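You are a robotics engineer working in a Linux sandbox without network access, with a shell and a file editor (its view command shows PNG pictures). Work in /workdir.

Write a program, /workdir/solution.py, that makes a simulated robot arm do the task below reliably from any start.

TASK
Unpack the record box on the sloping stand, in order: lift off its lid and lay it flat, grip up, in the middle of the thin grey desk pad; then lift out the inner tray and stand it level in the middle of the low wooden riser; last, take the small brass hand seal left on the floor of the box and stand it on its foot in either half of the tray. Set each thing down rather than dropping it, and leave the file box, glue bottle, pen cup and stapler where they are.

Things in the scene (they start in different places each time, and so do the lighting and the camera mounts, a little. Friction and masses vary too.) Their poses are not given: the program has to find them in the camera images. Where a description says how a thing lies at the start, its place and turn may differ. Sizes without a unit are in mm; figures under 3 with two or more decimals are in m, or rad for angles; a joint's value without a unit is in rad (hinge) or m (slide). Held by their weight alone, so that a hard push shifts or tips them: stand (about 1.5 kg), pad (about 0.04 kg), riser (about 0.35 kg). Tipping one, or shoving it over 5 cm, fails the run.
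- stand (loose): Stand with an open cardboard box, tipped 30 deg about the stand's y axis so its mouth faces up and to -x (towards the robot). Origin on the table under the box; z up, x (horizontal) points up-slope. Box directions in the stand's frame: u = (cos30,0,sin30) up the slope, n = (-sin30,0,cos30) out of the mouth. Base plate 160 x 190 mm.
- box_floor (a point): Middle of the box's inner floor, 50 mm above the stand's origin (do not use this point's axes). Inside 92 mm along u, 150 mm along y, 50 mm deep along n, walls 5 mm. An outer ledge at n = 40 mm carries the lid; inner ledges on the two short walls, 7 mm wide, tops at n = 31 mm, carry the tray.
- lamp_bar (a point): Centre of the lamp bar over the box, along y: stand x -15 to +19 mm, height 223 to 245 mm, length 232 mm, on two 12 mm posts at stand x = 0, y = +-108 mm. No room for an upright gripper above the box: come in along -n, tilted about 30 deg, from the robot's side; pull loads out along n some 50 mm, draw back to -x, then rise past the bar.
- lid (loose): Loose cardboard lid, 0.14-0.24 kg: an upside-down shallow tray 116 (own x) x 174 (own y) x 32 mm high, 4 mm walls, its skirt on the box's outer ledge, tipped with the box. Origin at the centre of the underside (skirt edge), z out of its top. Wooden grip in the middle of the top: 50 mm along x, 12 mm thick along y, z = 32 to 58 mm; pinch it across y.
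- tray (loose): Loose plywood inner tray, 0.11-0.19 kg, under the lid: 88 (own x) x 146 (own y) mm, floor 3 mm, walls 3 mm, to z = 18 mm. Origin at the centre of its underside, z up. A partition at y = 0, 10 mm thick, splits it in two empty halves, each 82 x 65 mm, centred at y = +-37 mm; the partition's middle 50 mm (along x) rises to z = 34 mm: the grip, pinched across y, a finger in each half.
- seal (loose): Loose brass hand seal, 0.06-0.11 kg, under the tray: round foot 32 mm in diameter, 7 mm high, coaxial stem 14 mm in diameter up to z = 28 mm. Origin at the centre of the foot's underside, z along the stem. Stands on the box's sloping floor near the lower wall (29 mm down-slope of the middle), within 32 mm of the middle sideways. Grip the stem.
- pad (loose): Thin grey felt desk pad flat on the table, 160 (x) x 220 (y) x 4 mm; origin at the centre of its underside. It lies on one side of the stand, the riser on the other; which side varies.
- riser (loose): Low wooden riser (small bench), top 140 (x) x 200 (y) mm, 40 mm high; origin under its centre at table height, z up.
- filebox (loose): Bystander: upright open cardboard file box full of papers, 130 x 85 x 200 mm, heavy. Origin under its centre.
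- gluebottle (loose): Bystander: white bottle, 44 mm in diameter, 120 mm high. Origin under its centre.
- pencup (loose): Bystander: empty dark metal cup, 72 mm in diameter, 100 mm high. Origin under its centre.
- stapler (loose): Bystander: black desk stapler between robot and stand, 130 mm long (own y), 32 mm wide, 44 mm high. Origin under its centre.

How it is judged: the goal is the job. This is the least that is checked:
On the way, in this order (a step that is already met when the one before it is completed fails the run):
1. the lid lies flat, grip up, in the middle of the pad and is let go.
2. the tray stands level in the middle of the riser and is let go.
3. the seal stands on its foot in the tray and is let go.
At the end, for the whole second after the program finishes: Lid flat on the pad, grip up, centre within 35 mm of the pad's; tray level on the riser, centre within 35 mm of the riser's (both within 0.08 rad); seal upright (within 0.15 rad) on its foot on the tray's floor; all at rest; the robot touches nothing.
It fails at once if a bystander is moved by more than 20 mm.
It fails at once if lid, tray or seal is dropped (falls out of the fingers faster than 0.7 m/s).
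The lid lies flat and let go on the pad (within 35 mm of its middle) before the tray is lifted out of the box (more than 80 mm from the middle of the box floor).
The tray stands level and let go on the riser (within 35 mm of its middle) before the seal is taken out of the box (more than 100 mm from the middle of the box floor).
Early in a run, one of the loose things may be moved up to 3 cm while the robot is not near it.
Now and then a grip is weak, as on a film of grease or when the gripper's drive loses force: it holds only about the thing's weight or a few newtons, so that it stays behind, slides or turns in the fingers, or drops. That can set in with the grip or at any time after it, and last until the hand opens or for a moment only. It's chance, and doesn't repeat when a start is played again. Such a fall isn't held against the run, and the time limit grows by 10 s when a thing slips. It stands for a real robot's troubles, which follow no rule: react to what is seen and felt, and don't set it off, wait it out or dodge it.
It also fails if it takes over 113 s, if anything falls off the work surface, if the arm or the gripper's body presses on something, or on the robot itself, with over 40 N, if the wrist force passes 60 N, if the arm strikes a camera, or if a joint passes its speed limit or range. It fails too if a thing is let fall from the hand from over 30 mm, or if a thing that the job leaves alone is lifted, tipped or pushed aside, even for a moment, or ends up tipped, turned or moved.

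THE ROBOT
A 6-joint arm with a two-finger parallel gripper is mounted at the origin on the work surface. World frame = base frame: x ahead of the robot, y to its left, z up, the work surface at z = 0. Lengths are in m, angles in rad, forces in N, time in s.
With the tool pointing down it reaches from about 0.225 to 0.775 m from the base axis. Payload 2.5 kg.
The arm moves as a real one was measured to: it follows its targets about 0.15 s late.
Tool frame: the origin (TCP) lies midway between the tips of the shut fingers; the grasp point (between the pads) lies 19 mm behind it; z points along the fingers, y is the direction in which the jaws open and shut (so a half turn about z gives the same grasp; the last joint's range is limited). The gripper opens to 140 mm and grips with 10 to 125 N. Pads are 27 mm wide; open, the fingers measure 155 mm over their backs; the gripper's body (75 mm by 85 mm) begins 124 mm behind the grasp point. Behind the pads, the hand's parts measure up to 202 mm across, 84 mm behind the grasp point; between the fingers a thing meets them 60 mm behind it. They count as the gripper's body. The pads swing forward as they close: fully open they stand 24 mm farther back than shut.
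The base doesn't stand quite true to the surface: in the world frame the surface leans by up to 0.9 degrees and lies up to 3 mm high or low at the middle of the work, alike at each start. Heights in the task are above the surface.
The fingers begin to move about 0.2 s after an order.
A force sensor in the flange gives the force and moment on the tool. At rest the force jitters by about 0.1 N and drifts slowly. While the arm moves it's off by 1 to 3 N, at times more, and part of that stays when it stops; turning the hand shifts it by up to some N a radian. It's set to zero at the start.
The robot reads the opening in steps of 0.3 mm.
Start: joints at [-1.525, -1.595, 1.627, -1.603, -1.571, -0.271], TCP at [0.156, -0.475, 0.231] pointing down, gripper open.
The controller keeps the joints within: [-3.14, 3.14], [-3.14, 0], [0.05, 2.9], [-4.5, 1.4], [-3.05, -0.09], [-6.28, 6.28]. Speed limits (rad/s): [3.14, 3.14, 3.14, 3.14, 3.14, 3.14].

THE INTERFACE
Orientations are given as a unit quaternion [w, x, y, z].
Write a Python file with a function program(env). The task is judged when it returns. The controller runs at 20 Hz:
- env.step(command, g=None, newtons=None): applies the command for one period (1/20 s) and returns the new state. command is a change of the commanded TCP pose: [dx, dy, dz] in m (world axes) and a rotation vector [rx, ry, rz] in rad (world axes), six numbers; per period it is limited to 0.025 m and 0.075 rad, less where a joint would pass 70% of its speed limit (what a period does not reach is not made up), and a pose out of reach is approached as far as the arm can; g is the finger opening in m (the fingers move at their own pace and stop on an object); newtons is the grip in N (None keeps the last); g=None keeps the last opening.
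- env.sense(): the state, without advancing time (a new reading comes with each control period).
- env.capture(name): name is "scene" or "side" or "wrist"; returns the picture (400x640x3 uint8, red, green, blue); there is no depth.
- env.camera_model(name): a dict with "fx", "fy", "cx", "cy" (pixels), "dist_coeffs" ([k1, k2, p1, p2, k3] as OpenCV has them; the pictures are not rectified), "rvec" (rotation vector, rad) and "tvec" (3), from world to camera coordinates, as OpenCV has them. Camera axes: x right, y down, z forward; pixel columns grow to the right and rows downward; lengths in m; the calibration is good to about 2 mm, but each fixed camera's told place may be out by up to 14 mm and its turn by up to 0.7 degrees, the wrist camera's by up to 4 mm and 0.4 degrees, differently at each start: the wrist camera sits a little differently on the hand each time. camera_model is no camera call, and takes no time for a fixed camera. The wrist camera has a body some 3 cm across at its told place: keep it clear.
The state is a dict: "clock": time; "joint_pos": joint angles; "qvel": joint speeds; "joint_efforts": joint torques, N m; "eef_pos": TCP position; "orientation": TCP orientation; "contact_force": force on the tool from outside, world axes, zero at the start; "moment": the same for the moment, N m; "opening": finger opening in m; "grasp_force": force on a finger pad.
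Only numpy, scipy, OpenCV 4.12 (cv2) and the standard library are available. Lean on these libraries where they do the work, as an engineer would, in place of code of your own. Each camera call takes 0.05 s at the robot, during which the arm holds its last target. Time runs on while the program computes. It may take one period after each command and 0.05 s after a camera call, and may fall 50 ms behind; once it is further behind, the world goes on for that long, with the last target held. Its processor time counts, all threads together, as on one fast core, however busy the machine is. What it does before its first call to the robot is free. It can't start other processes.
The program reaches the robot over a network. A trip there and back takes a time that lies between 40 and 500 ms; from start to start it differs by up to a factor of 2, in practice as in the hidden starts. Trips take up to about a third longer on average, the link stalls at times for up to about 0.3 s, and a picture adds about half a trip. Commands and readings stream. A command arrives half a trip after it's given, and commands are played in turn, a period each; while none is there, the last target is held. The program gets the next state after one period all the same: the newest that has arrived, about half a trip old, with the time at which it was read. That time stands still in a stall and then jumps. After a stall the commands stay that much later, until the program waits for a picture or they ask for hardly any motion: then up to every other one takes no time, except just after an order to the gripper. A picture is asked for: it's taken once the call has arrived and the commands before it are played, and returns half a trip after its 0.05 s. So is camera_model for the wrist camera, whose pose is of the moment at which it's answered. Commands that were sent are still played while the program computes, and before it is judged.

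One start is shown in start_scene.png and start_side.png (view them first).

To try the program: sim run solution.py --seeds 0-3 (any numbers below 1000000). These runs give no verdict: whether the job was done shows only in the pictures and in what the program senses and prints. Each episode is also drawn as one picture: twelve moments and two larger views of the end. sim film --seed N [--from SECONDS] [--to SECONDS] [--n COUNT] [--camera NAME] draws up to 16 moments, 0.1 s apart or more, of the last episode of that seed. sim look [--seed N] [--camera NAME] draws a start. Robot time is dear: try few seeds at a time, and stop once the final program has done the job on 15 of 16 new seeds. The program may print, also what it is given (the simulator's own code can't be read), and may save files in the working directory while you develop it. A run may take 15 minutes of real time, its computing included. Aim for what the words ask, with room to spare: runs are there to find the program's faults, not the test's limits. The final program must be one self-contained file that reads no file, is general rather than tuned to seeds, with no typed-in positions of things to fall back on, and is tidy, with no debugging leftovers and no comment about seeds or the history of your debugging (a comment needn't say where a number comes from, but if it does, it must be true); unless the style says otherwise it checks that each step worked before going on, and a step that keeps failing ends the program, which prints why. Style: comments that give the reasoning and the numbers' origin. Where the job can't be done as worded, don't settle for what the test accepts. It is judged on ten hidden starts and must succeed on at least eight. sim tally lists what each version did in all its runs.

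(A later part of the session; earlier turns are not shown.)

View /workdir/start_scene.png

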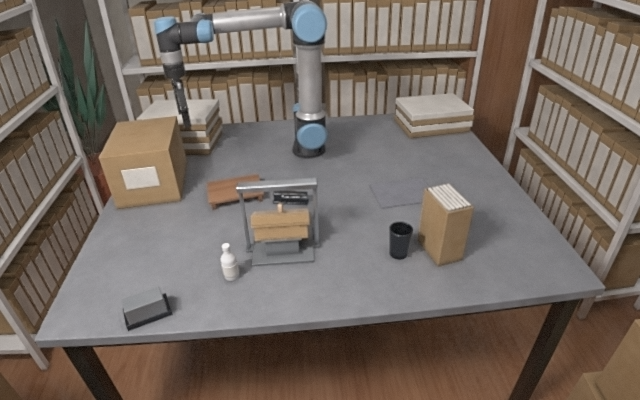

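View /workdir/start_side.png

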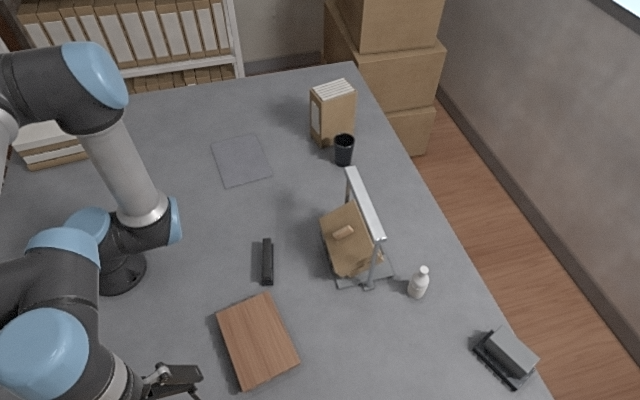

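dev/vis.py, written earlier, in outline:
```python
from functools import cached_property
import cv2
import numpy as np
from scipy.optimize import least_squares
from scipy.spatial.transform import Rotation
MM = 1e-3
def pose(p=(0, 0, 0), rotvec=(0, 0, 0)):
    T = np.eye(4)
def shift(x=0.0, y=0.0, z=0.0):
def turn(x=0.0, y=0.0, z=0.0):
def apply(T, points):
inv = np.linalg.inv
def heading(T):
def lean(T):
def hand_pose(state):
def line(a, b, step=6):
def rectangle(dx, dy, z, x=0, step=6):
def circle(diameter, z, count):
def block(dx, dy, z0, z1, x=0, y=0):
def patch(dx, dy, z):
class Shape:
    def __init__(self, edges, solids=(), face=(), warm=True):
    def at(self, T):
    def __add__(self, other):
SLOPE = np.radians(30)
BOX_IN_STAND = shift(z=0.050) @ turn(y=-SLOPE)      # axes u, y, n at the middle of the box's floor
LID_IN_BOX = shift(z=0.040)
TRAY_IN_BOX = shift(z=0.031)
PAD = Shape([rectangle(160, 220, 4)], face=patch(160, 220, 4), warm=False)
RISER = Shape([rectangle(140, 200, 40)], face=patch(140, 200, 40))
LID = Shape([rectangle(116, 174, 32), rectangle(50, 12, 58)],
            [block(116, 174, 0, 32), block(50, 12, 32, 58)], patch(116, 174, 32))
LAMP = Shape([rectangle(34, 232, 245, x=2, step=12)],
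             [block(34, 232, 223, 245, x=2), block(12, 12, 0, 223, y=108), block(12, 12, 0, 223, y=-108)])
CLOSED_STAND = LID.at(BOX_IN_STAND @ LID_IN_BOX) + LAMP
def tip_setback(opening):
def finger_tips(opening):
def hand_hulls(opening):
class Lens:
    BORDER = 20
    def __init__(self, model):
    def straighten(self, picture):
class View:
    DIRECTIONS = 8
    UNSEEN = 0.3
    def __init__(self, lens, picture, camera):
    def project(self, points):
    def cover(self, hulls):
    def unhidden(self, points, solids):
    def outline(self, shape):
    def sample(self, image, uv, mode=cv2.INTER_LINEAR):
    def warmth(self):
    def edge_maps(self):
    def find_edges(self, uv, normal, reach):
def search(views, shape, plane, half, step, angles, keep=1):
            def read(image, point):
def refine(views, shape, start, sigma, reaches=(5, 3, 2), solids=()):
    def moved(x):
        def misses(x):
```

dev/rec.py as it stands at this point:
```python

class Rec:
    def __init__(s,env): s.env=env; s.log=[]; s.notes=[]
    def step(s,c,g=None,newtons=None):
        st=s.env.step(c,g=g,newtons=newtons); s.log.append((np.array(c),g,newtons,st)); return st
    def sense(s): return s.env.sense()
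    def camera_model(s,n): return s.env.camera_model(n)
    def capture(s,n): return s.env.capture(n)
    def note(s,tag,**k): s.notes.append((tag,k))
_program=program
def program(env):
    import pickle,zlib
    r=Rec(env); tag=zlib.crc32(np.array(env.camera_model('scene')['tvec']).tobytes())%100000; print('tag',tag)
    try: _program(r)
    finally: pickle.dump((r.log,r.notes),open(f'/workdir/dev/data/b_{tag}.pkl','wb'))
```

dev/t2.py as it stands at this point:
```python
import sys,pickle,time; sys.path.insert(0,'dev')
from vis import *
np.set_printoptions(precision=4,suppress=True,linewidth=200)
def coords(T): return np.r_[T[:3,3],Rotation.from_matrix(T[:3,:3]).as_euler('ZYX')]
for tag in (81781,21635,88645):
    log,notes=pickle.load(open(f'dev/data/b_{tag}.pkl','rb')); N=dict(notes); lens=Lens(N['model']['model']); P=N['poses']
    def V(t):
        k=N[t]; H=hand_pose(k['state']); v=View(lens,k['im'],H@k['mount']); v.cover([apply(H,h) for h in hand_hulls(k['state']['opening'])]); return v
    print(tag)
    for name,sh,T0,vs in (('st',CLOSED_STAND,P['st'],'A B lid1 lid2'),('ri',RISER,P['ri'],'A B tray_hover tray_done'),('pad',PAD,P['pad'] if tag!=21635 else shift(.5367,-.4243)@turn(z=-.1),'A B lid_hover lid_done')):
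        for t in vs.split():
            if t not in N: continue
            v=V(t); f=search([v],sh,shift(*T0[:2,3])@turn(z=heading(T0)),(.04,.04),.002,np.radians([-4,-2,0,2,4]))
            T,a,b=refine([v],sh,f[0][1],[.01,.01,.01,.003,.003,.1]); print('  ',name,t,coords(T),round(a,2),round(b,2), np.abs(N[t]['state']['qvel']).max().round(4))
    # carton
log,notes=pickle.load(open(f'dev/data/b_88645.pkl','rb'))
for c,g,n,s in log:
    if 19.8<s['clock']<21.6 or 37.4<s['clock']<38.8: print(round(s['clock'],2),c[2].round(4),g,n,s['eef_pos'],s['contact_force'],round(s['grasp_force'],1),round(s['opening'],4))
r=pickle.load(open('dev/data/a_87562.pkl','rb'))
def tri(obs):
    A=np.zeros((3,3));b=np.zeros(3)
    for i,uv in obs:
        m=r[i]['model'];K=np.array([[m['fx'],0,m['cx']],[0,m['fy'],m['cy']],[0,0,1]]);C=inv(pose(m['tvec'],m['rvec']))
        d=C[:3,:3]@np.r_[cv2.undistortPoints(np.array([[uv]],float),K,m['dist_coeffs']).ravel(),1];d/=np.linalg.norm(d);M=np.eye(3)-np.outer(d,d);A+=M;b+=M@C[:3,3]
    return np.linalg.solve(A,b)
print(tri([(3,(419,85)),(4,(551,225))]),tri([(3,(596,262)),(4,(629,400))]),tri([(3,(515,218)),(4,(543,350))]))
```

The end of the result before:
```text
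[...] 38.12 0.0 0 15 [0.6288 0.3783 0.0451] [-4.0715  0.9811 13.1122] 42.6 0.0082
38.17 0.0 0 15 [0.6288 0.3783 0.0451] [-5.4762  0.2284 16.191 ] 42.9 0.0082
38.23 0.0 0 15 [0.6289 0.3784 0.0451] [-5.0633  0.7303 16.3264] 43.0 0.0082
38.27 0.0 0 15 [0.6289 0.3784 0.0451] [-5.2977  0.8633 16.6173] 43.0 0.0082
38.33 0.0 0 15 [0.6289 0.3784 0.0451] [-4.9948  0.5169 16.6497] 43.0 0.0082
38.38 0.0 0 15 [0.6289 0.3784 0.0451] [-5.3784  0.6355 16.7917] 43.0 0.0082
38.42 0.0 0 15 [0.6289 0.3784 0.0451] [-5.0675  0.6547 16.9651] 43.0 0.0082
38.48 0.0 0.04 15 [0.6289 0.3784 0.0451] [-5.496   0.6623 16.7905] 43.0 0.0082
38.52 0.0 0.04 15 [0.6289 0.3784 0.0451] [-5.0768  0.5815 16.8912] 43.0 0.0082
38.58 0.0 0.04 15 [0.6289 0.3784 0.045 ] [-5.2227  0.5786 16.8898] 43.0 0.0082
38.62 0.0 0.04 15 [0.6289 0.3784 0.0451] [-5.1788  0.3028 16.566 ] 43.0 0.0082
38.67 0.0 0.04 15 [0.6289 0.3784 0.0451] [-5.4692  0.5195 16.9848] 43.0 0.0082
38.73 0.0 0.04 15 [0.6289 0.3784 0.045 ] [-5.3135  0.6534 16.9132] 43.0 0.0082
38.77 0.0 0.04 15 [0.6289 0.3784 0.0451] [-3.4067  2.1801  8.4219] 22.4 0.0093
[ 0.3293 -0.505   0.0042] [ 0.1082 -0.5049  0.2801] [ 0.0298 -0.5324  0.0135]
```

```bash
cd /workdir; python3 -c "
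import pickle,cv2,numpy as np
tags=[87562,54107,86261,46263,48316,73417,37857,37363]
o=[]
for t in tags:
    r=pickle.load(open(f'dev/data/a_{t}.pkl','rb'))
    f=lambda i: cv2.GaussianBlur(r[i]['im'].astype(np.float32),(0,0),1)
    o.append(np.clip(128+4*(f(7)-f(1)),0,255).astype(np.uint8)[60:,150:520])
cv2.imwrite('m1.png',np.vstack([np.hstack(o[:4]),np.hstack(o[4:])]))
"
cat > dev/t3.py <<'E'
import sys,pickle,time; sys.path.insert(0,'dev')
from vis import *
out=[]
for tag in (81781,21635,88645):
    log,notes=pickle.load(open(f'dev/data/b_{tag}.pkl','rb')); N=dict(notes); lens=Lens(N['model']['model']); P=N['poses']
    row=[]
    for t in 'AB':
        k=N[t]; H=hand_pose(k['state']); v=View(lens,k['im'],H@k['mount']); im=lens.straighten(k['im'])[...,::-1].copy()
        v.cover([apply(H,h) for h in hand_hulls(k['state']['opening'])]); im[...,0][v.free==0]=160
        for sh,T0 in ((RISER,P['ri']),(PAD,P['pad'] if tag!=21635 else shift(.5367,-.4243)@turn(z=-.1))):
            f=search([v],sh,shift(*T0[:2,3])@turn(z=heading(T0)),(.04,.04),.002,np.radians([-4,-2,0,2,4]))
            T,a,b=refine([v],sh,f[0][1],[.01,.01,.01,.003,.003,.1])
            for q in v.outline(sh.at(T))[0][::2]: cv2.circle(im,tuple(np.round(q*16).astype(int)),10,(0,255,0),-1,cv2.LINE_AA,4)
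        row.append(im)
    out.append(np.hstack(row))
cv2.imwrite('m2.png',np.vstack(out))
E
python3 dev/t3.py
```

View /workdir/m1.png

View /workdir/m2.png

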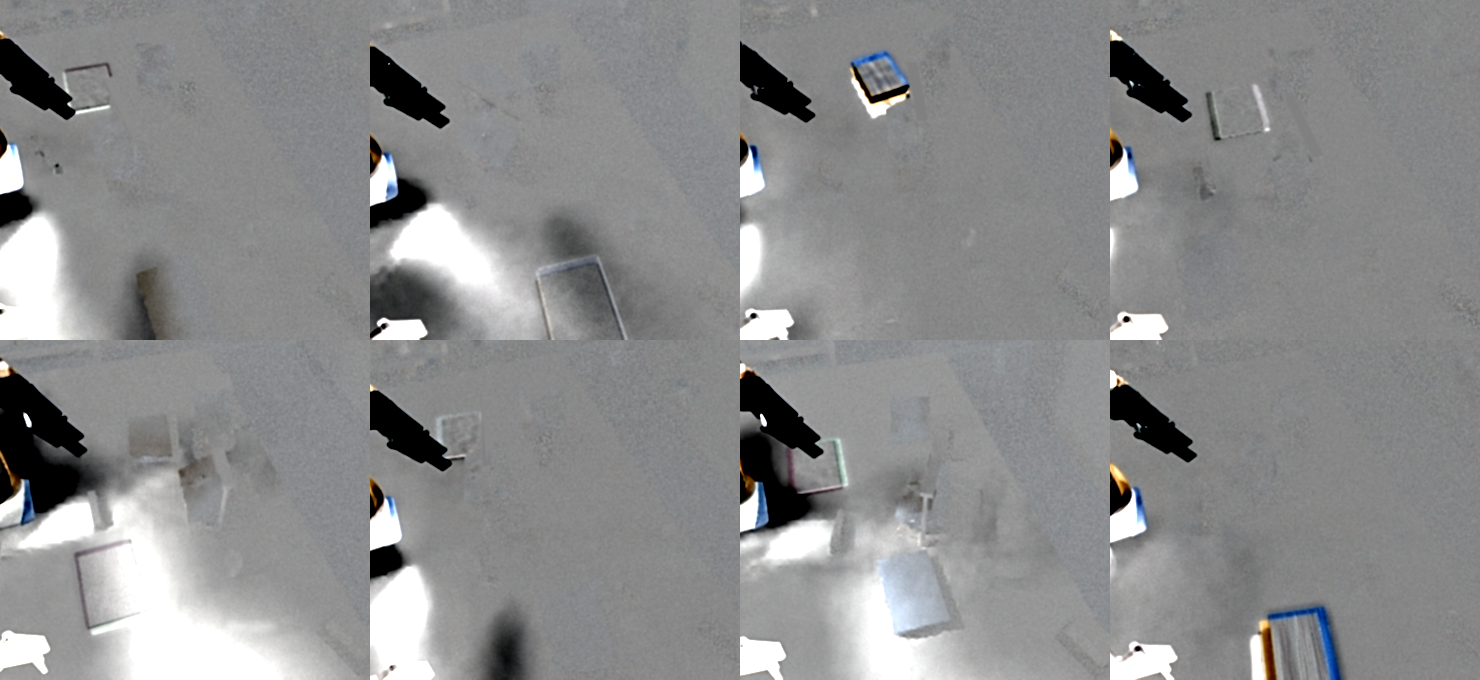

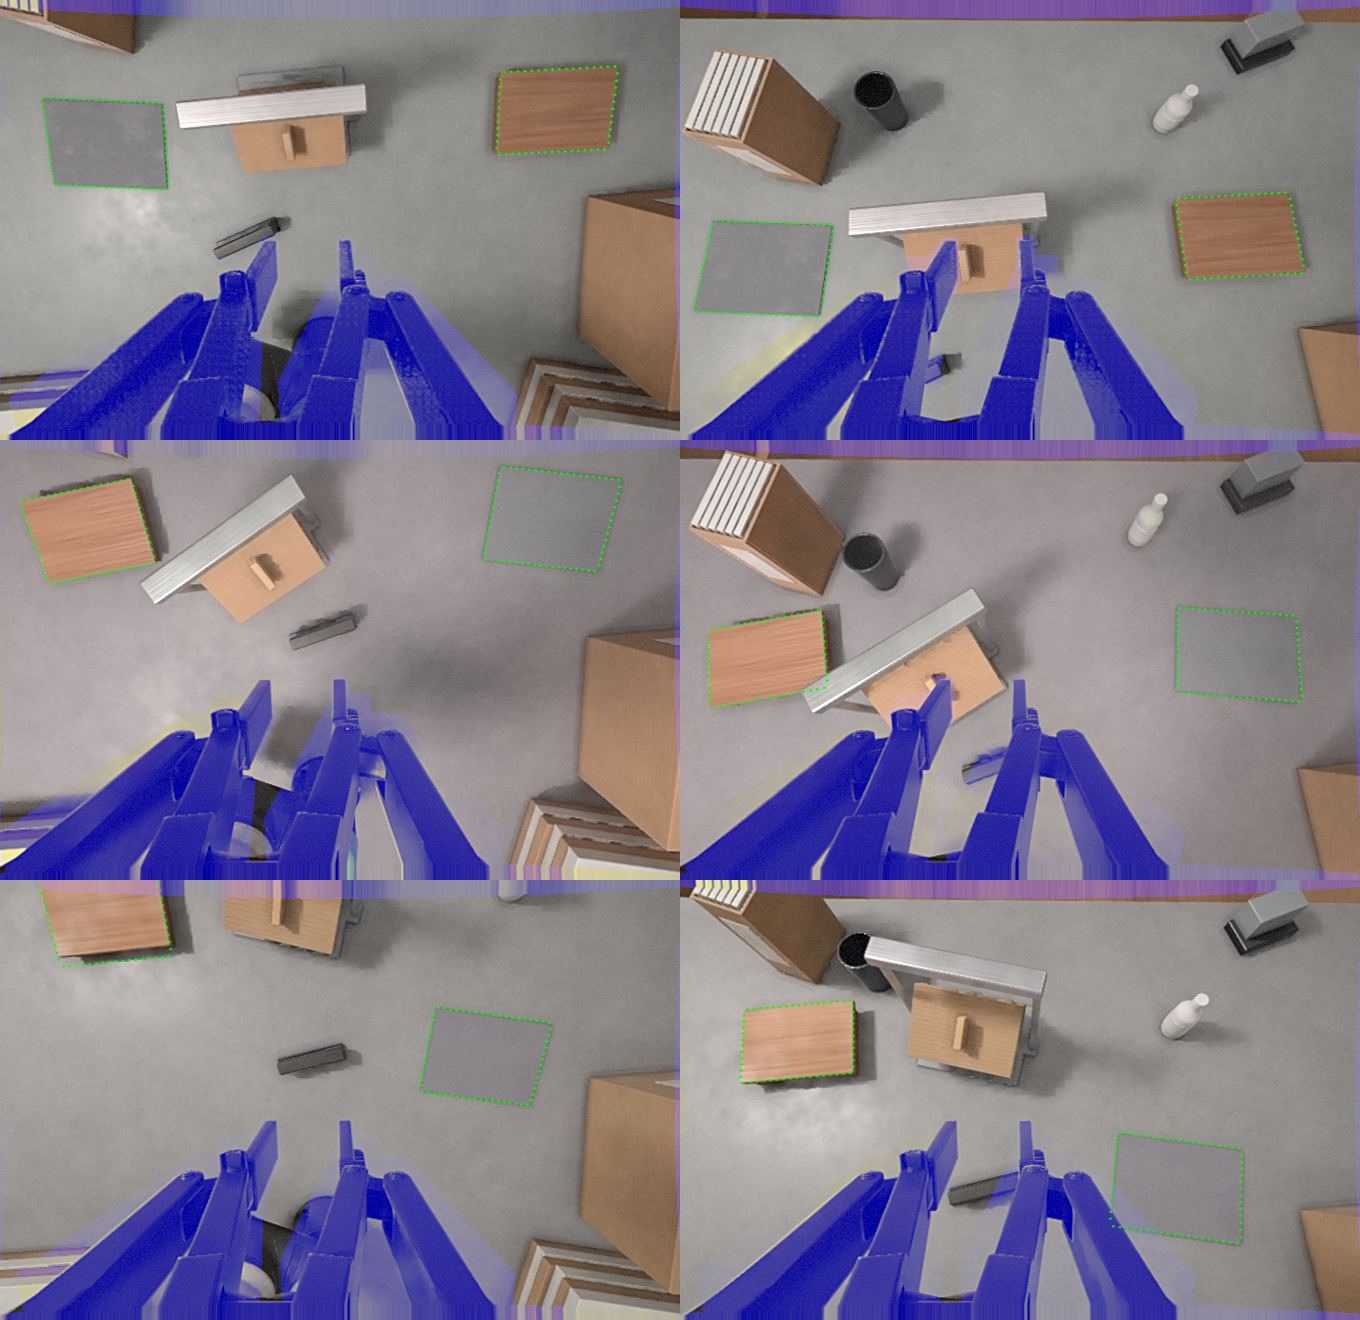

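```bash
cd /workdir; python3 - <<'E'
s=open('dev/p2_body.py').read()
s=s[:s.index('def program')]
s+='''
def feel(r,d,lead=.0012):
    r.wait(6); f0=np.array(r.state['contact_force']); d=np.array(d)
    for i in range(200):
        gap=(r.target[:3,3]-r.state['eef_pos'])@d
        r.step(shift(*(d*np.clip(lead-gap,0,.0005)))@r.target)
        if -(r.state['contact_force']-f0)@d>2: break
    return hand_pose(r.state)
def program(env):
    np.set_printoptions(precision=4,suppress=True,linewidth=200)
    r=Robot(env); env.note('model',model=env.camera_model('wrist')); env.note('told',mount=r.mount)
    im=env.capture('wrist'); env.note('start',im=im,state=r.state,mount=r.mount); v=View(r.lens,im,r.mount)
    T,a,b=refine([v],finger_tips(r.state['opening']),np.eye(4),[.003,.003,.003,1e-5,1e-5,.005],(8,4,2,2)); r.mount=inv(T)@r.mount; print('cal',T[:3,3],a)
    r.g=.04
    r.move((level(.18,-.45,.33,-1.1),.35),(level(.42,0,.48),.4)); r.wait(50); A=r.look('A')
    r.move((level(.42,0,.42,0,np.radians(25)),.3)); B=r.look('B')
    st=best([A,B],CLOSED_STAND,shift(.57,0),(.22,.3),range(-48,49,4))
    ri=best([A,B],RISER,shift(.5,0),(.25,.55),range(-40,41,4)); pad=best([A,B],PAD,shift(.5,0),(.25,.55),range(-40,41,4))
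    for n,T in (('stand',st),('riser',ri),('pad',pad)): print(n,coords(T))
    env.note('poses',st=st,ri=ri,pad=pad)
    box=st@BOX_IN_STAND; lid=box@LID_IN_BOX
    for i,T in enumerate([box@shift(-.05,0,.18),box@shift(-.05,.1,.18)@turn(x=-.15),box@shift(-.05,-.1,.2)@turn(z=.5),box@shift(-.12,0,.13)@turn(y=-.1),box@shift(-.05,0,.125)]):
        r.move((T,.3)); r.wait(4); v=r.look(f'lid{i}'); lid,a,b=refine([v],LID,lid,[.01,.01,.006,.01,.01,.1]); print('lid',coords(lid),a,b)
    r.g=0; r.N=20; r.move((lid@shift(0,.025,.08),.1),(lid@shift(0,.025,.040),.1)); H=feel(r,-lid[:3,2]); print('lid top',apply(inv(lid),H[:3,3])); env.note('t_lid',H=H); r.g=.04
    r.move((lid@shift(0,.025,.1),.1),(shift(-.05,0,.15)@lid@shift(0,0,.1),.2))
    for name,T,sh,h in (('ri',ri,RISER,.04),('pad',pad,PAD,.004)):
        f=level(T[0,3],T[1,3],0,heading(T)); r.move((f@shift(-.04,0,.32),.3))
        for i,U in enumerate([f@shift(-.04,0,.3)@turn(z=.9*np.sign(T[1,3])),f@shift(-.04,0,.3)@turn(z=-.6*np.sign(T[1,3])),f@shift(-.06,0,.27)@turn(y=-.3),f@shift(-.04,0,.2)]):
            r.move((U,.3)); r.wait(4); v=r.look(f'{name}{i}'); T,a,b=refine([v],sh,T,[.01,.01,.01,.01,.01,.1]); print(name,coords(T),a,b)
        r.g=0; r.move((f@shift(z=h+.05),.2),(f@shift(z=h+.012),.1)); H=feel(r,(0,0,-1)); print(name,'touch',H[:3,3]-(0,0,h)); env.note('t_'+name,H=H); r.g=.04
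        r.move((f@shift(z=.32),.3))
'''
open('dev/p3_body.py','w').write(s)
E
cat dev/vis.py dev/p3_body.py dev/rec.py > dev/probe3.py; time sim run dev/probe3.py --seeds 3-4
```

```text
seed 3: ran (64.88 s, 1.61 s of it while the program computed)
  peaks (forces smoothed over 0.04 s; joint_speed as a share of its limit): {'wrist_N': 17.33, 'joint_speed': 0.57}
  printed:
    tag 42051
    cal [-0.0008  0.0008  0.0044] 1.0
    [(np.float64(0.74), 0.83), (np.float64(0.34), 0.65), (np.float64(0.39), 0.56), (np.float64(0.41), 0.47)]
    [(np.float64(0.85), 0.81), (np.float64(0.53), 0.85), (np.float64(0.47), 0.62), (np.float64(0.3), 0.81)]
    [(np.float64(0.85), 0.95), (np.float64(0.44), 0.78), (np.float64(0.36), 1.0), (np.float64(0.38), 0.8)]
    stand [ 0.62   -0.0504  0.0045 -0.0158 -0.0014 -0.0065]
    riser [ 0.3337 -0.2579  0.0015 -0.0872 -0.0003  0.0122]
    pad [ 0.5201  0.2782 -0.0034 -0.0949  0.0077  0.0164]
    lid [ 0.6007 -0.0494  0.0839 -0.0155 -0.5112  0.0027] 0.9741379310344828 1.0
    lid [ 0.5989 -0.0473  0.0851 -0.0167 -0.5134 -0.0024] 0.9051724137931034 1.0
    lid [ 0.6014 -0.0504  0.0847 -0.0136 -0.5047 -0.0048] 0.911504424778761 0.9741379310344828
    lid [ 0.5999 -0.0501  0.0822 -0.0148 -0.5064  0.0083] 0.9529411764705882 0.7327586206896551
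    lid [ 0.6006 -0.0492  0.083  -0.0157 -0.504   0.0082] 0.981651376146789 0.9396551724137931
    lid top [0.     0.025  0.0337]
    ri [ 0.3373 -0.2635 -0.002  -0.0925  0.0012  0.0027] 1.0 0.9732142857142857
    ri [ 0.3352 -0.2649 -0.0012 -0.092   0.0019  0.0013] 1.0 1.0
    ri [ 0.3366 -0.2631 -0.0024 -0.0884  0.0049 -0.0011] 0.9791666666666666 0.8571428571428571
    ri [ 0.3357 -0.2638 -0.0012 -0.0933  0.0077  0.0004] 0.9553571428571429 1.0
    ri touch [ 0.3337 -0.258   0.0055]
    pad [ 0.5154  0.2791  0.0016 -0.1017  0.0051  0.0116] 0.9327731092436975 0.9296875
    pad [ 0.5144  0.2786 -0.0098 -0.1046  0.0037  0.0218] 0.9596774193548387 0.96875
    pad [ 0.5146  0.279  -0.0087 -0.0968  0.0087  0.0139] 0.9345794392523364 0.8359375
    pad [ 0.5134  0.2777 -0.0053 -0.102   0.009   0.0086] 0.8 0.9375
    pad touch [0.5201 0.2782 0.0002]
seed 4: ran (63.83 s, 1.25 s of it while the program computed)
  peaks (forces smoothed over 0.04 s; joint_speed as a share of its limit): {'wrist_N': 16.38, 'joint_speed': 0.5}
  printed:
    tag 42943
    cal [ 0.      0.0008 -0.0007] 0.9827586206896551
    [(np.float64(0.84), 0.68), (np.float64(0.32), 0.79), (np.float64(0.24), 0.72), (np.float64(0.26), 0.68)]
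    [(np.float64(0.88), 1.0), (np.float64(0.63), 0.72), (np.float64(0.49), 0.82), (np.float64(0.32), 0.62)]
    [(np.float64(0.91), 0.73), (np.float64(0.5), 0.64), (np.float64(0.35), 0.93), (np.float64(0.32), 0.68)]
    stand [ 0.6956 -0.028  -0.0055 -0.1143  0.026  -0.0006]
    riser [ 0.5804  0.2834 -0.0069 -0.1612 -0.0051 -0.0071]
    pad [ 0.3583 -0.1934  0.006   0.0284  0.0051 -0.0034]
    lid [ 0.6772 -0.0246  0.0814 -0.1117 -0.5043  0.0012] 1.0 1.0
    lid [ 0.6762 -0.0244  0.0811 -0.1136 -0.511  -0.0004] 0.9741379310344828 1.0
    lid [ 0.6782 -0.0252  0.0825 -0.1114 -0.5105  0.0033] 0.8839285714285714 0.9655172413793104
    lid [ 0.6769 -0.0253  0.0818 -0.1121 -0.5104  0.0075] 0.9642857142857143 0.7241379310344828
    lid [ 0.677  -0.0245  0.0819 -0.1134 -0.5112  0.0055] 0.9636363636363636 0.9482758620689655
    lid top [0.     0.025  0.0337]
    ri [ 0.575   0.2839 -0.007  -0.1607 -0.0056 -0.0062] 1.0 0.9196428571428571
    ri [ 0.5759  0.2854 -0.0068 -0.1623 -0.0052 -0.0025] 1.0 0.9553571428571429
    ri [ 0.5759  0.2856 -0.0063 -0.1616  0.0001 -0.0003] 1.0 0.8392857142857143
    ri [ 0.5747  0.2847 -0.006  -0.1634 -0.0046 -0.0001] 1.0 0.9196428571428571
    ri touch [ 0.5804  0.2834 -0.0005]
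    pad [ 0.359  -0.1978  0.0045  0.0276  0.005  -0.0051] 0.9435483870967742 0.96875
    pad [ 0.3587 -0.1982  0.0051  0.0285  0.0071 -0.005 ] 0.9516129032258065 0.96875
    pad [ 0.3582 -0.1969  0.0031  0.0288  0.0065 -0.0044] 0.9351851851851852 0.84375
    pad [ 0.3565 -0.1977  0.0027  0.0307  0.0028  0.001 ] 0.7563025210084033 0.9296875
    pad touch [ 0.3583 -0.1934  0.0048]
seed 3 drawn, picture: /workdir/pics/film_14_3.png
seed 4 drawn, picture: /workdir/pics/film_14_4.png
2 run

real	1m29.351s
user	0m0.049s
sys	0m0.008s
```

```bash
cd /workdir; cat > dev/t4.py <<'E'
import sys,pickle,time; sys.path.insert(0,'dev')
from vis import *
np.set_printoptions(precision=4,suppress=True,linewidth=200)
def coords(T): return np.r_[T[:3,3],Rotation.from_matrix(T[:3,:3]).as_euler('ZYX')]
BOX=Shape([rectangle(116,174,40),rectangle(102,160,50),rectangle(92,150,50)],[block(102,5,0,50,y=77.5),block(102,5,0,50,y=-77.5),block(5,160,0,50,x=48.5),block(5,160,0,50,x=-48.5)])
TRAY=Shape([rectangle(88,146,18),rectangle(82,140,18),rectangle(50,10,34,step=3)]+[line((s*25,y,18),(s*41,y,18),3) for s in(-1,1) for y in(-5,5)],[block(50,10,0,34)],patch(88,146,18))
SEAL=Shape([circle(32,7,28),circle(14,28,14)],[block(12,12,7,28)])
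out=[]
for tag in (81781,88645):
    log,notes=pickle.load(open(f'dev/data/b_{tag}.pkl','rb')); N=dict(notes); lens=Lens(N['model']['model']); P=N['poses']; box=N['box']['box']
    def V(t):
        k=N[t]; H=hand_pose(k['state']); v=View(lens,k['im'],H@k['mount']); v.cover([apply(H,h) for h in hand_hulls(k['state']['opening'])]); return v,H
    def show(t,v,items):
        im=lens.straighten(N[t]['im'])[...,::-1]; x0,y0=170,70; im=cv2.resize(im[y0:y0+240,x0:x0+310],None,fx=2,fy=2,interpolation=cv2.INTER_CUBIC)
        for sh,T in items:
            p=sh.at(T)
            for q in v.outline(p)[0][v.unhidden(p.edges[:,:3],p.solids)]: cv2.circle(im,tuple(np.round(((q-(x0,y0))*2+.5)*16).astype(int)),12,(255,0,0),-1,cv2.LINE_AA,4)
        out.append(im)
    S=[.003,.003,.002,.005,.005,.02]
    v,H=V('lid_next1'); B,a,b=refine([v],BOX,box,S,(3,2,2)); print('box',coords(inv(box)@B),a,b)
    T,a,b=refine([v],TRAY,box@TRAY_IN_BOX,S,(3,2,2)); print('tray',coords(inv(box)@T),a,b); show('lid_next1',v,[(BOX,B),(TRAY,T)])
    v,H=V('tray_hover'); T,a,b=refine([v],TRAY,H@shift(z=-.009),[.005,.001,.005,.01,.2,.01],(5,3,2)); print('held',coords(inv(H)@T),a,b); show('tray_hover',v,[(TRAY,T)])
    v,H=V('lid_hover'); T,a,b=refine([v],LID,H@shift(z=-.036),[.005,.001,.005,.01,.2,.01],(5,3,2)); print('heldlid',coords(inv(H)@T),a,b)
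    v,H=V('seal2'); B,a,b=refine([v],BOX,box,S,(3,2,2)); print('box',coords(inv(box)@B),a,b)
    f=search([v],SEAL,B,(.032,.06),.001,[0],keep=2); print([round(x[0],2) for x in f]); T,a,b=refine([v],SEAL,f[0][1],[.003,.003,1e-5,1e-5,1e-5,1e-5],(3,2,2)); print('seal',coords(inv(B)@T),a,b); show('seal2',v,[(BOX,B),(SEAL,T)])
cv2.imwrite('m1.png',np.vstack([np.hstack(out[:3]),np.hstack(out[3:])]))
E
python3 dev/t4.py
```

View /workdir/m1.png

```text
box [-0.0022 -0.0011  0.0002 -0.003   0.0045 -0.0009] 0.696969696969697 1.0
tray [ 0.0013 -0.001   0.0306 -0.0023 -0.0022 -0.0029] 0.9292452830188679 1.0
held [ 0.001   0.     -0.0087 -0.0042 -0.0088  0.0048] 1.0 0.5235849056603774
heldlid [ 0.0001 -0.     -0.0361 -0.006  -0.0078 -0.002 ] 0.9846153846153847 0.5603448275862069
box [ 0.001  -0.0007 -0.0005 -0.0004 -0.006   0.0132] 0.7154471544715447 0.9318181818181818
[0.92, 0.6]
seal [-0.0284 -0.0302 -0.     -0.     -0.     -0.    ] 0.8095238095238095 1.0
box [ 0.0009 -0.0007  0.0008 -0.0047 -0.0029 -0.0024] 0.821969696969697 1.0
tray [-0.001  -0.0007  0.0313 -0.0023 -0.0004  0.0007] 0.9575471698113207 1.0
held [-0.0016  0.0002 -0.0085 -0.0003 -0.0012  0.0016] 1.0 0.5047169811320755
heldlid [-0.0003  0.0003 -0.0353 -0.0028  0.0083 -0.0021] 1.0 0.5603448275862069
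box [ 0.0008 -0.0003  0.0006 -0.0042 -0.0046  0.0043] 0.7327935222672065 0.9356060606060606
[0.94, 0.59]
seal [-0.0305  0.0107 -0.     -0.     -0.      0.    ] 0.8333333333333334 1.0
```

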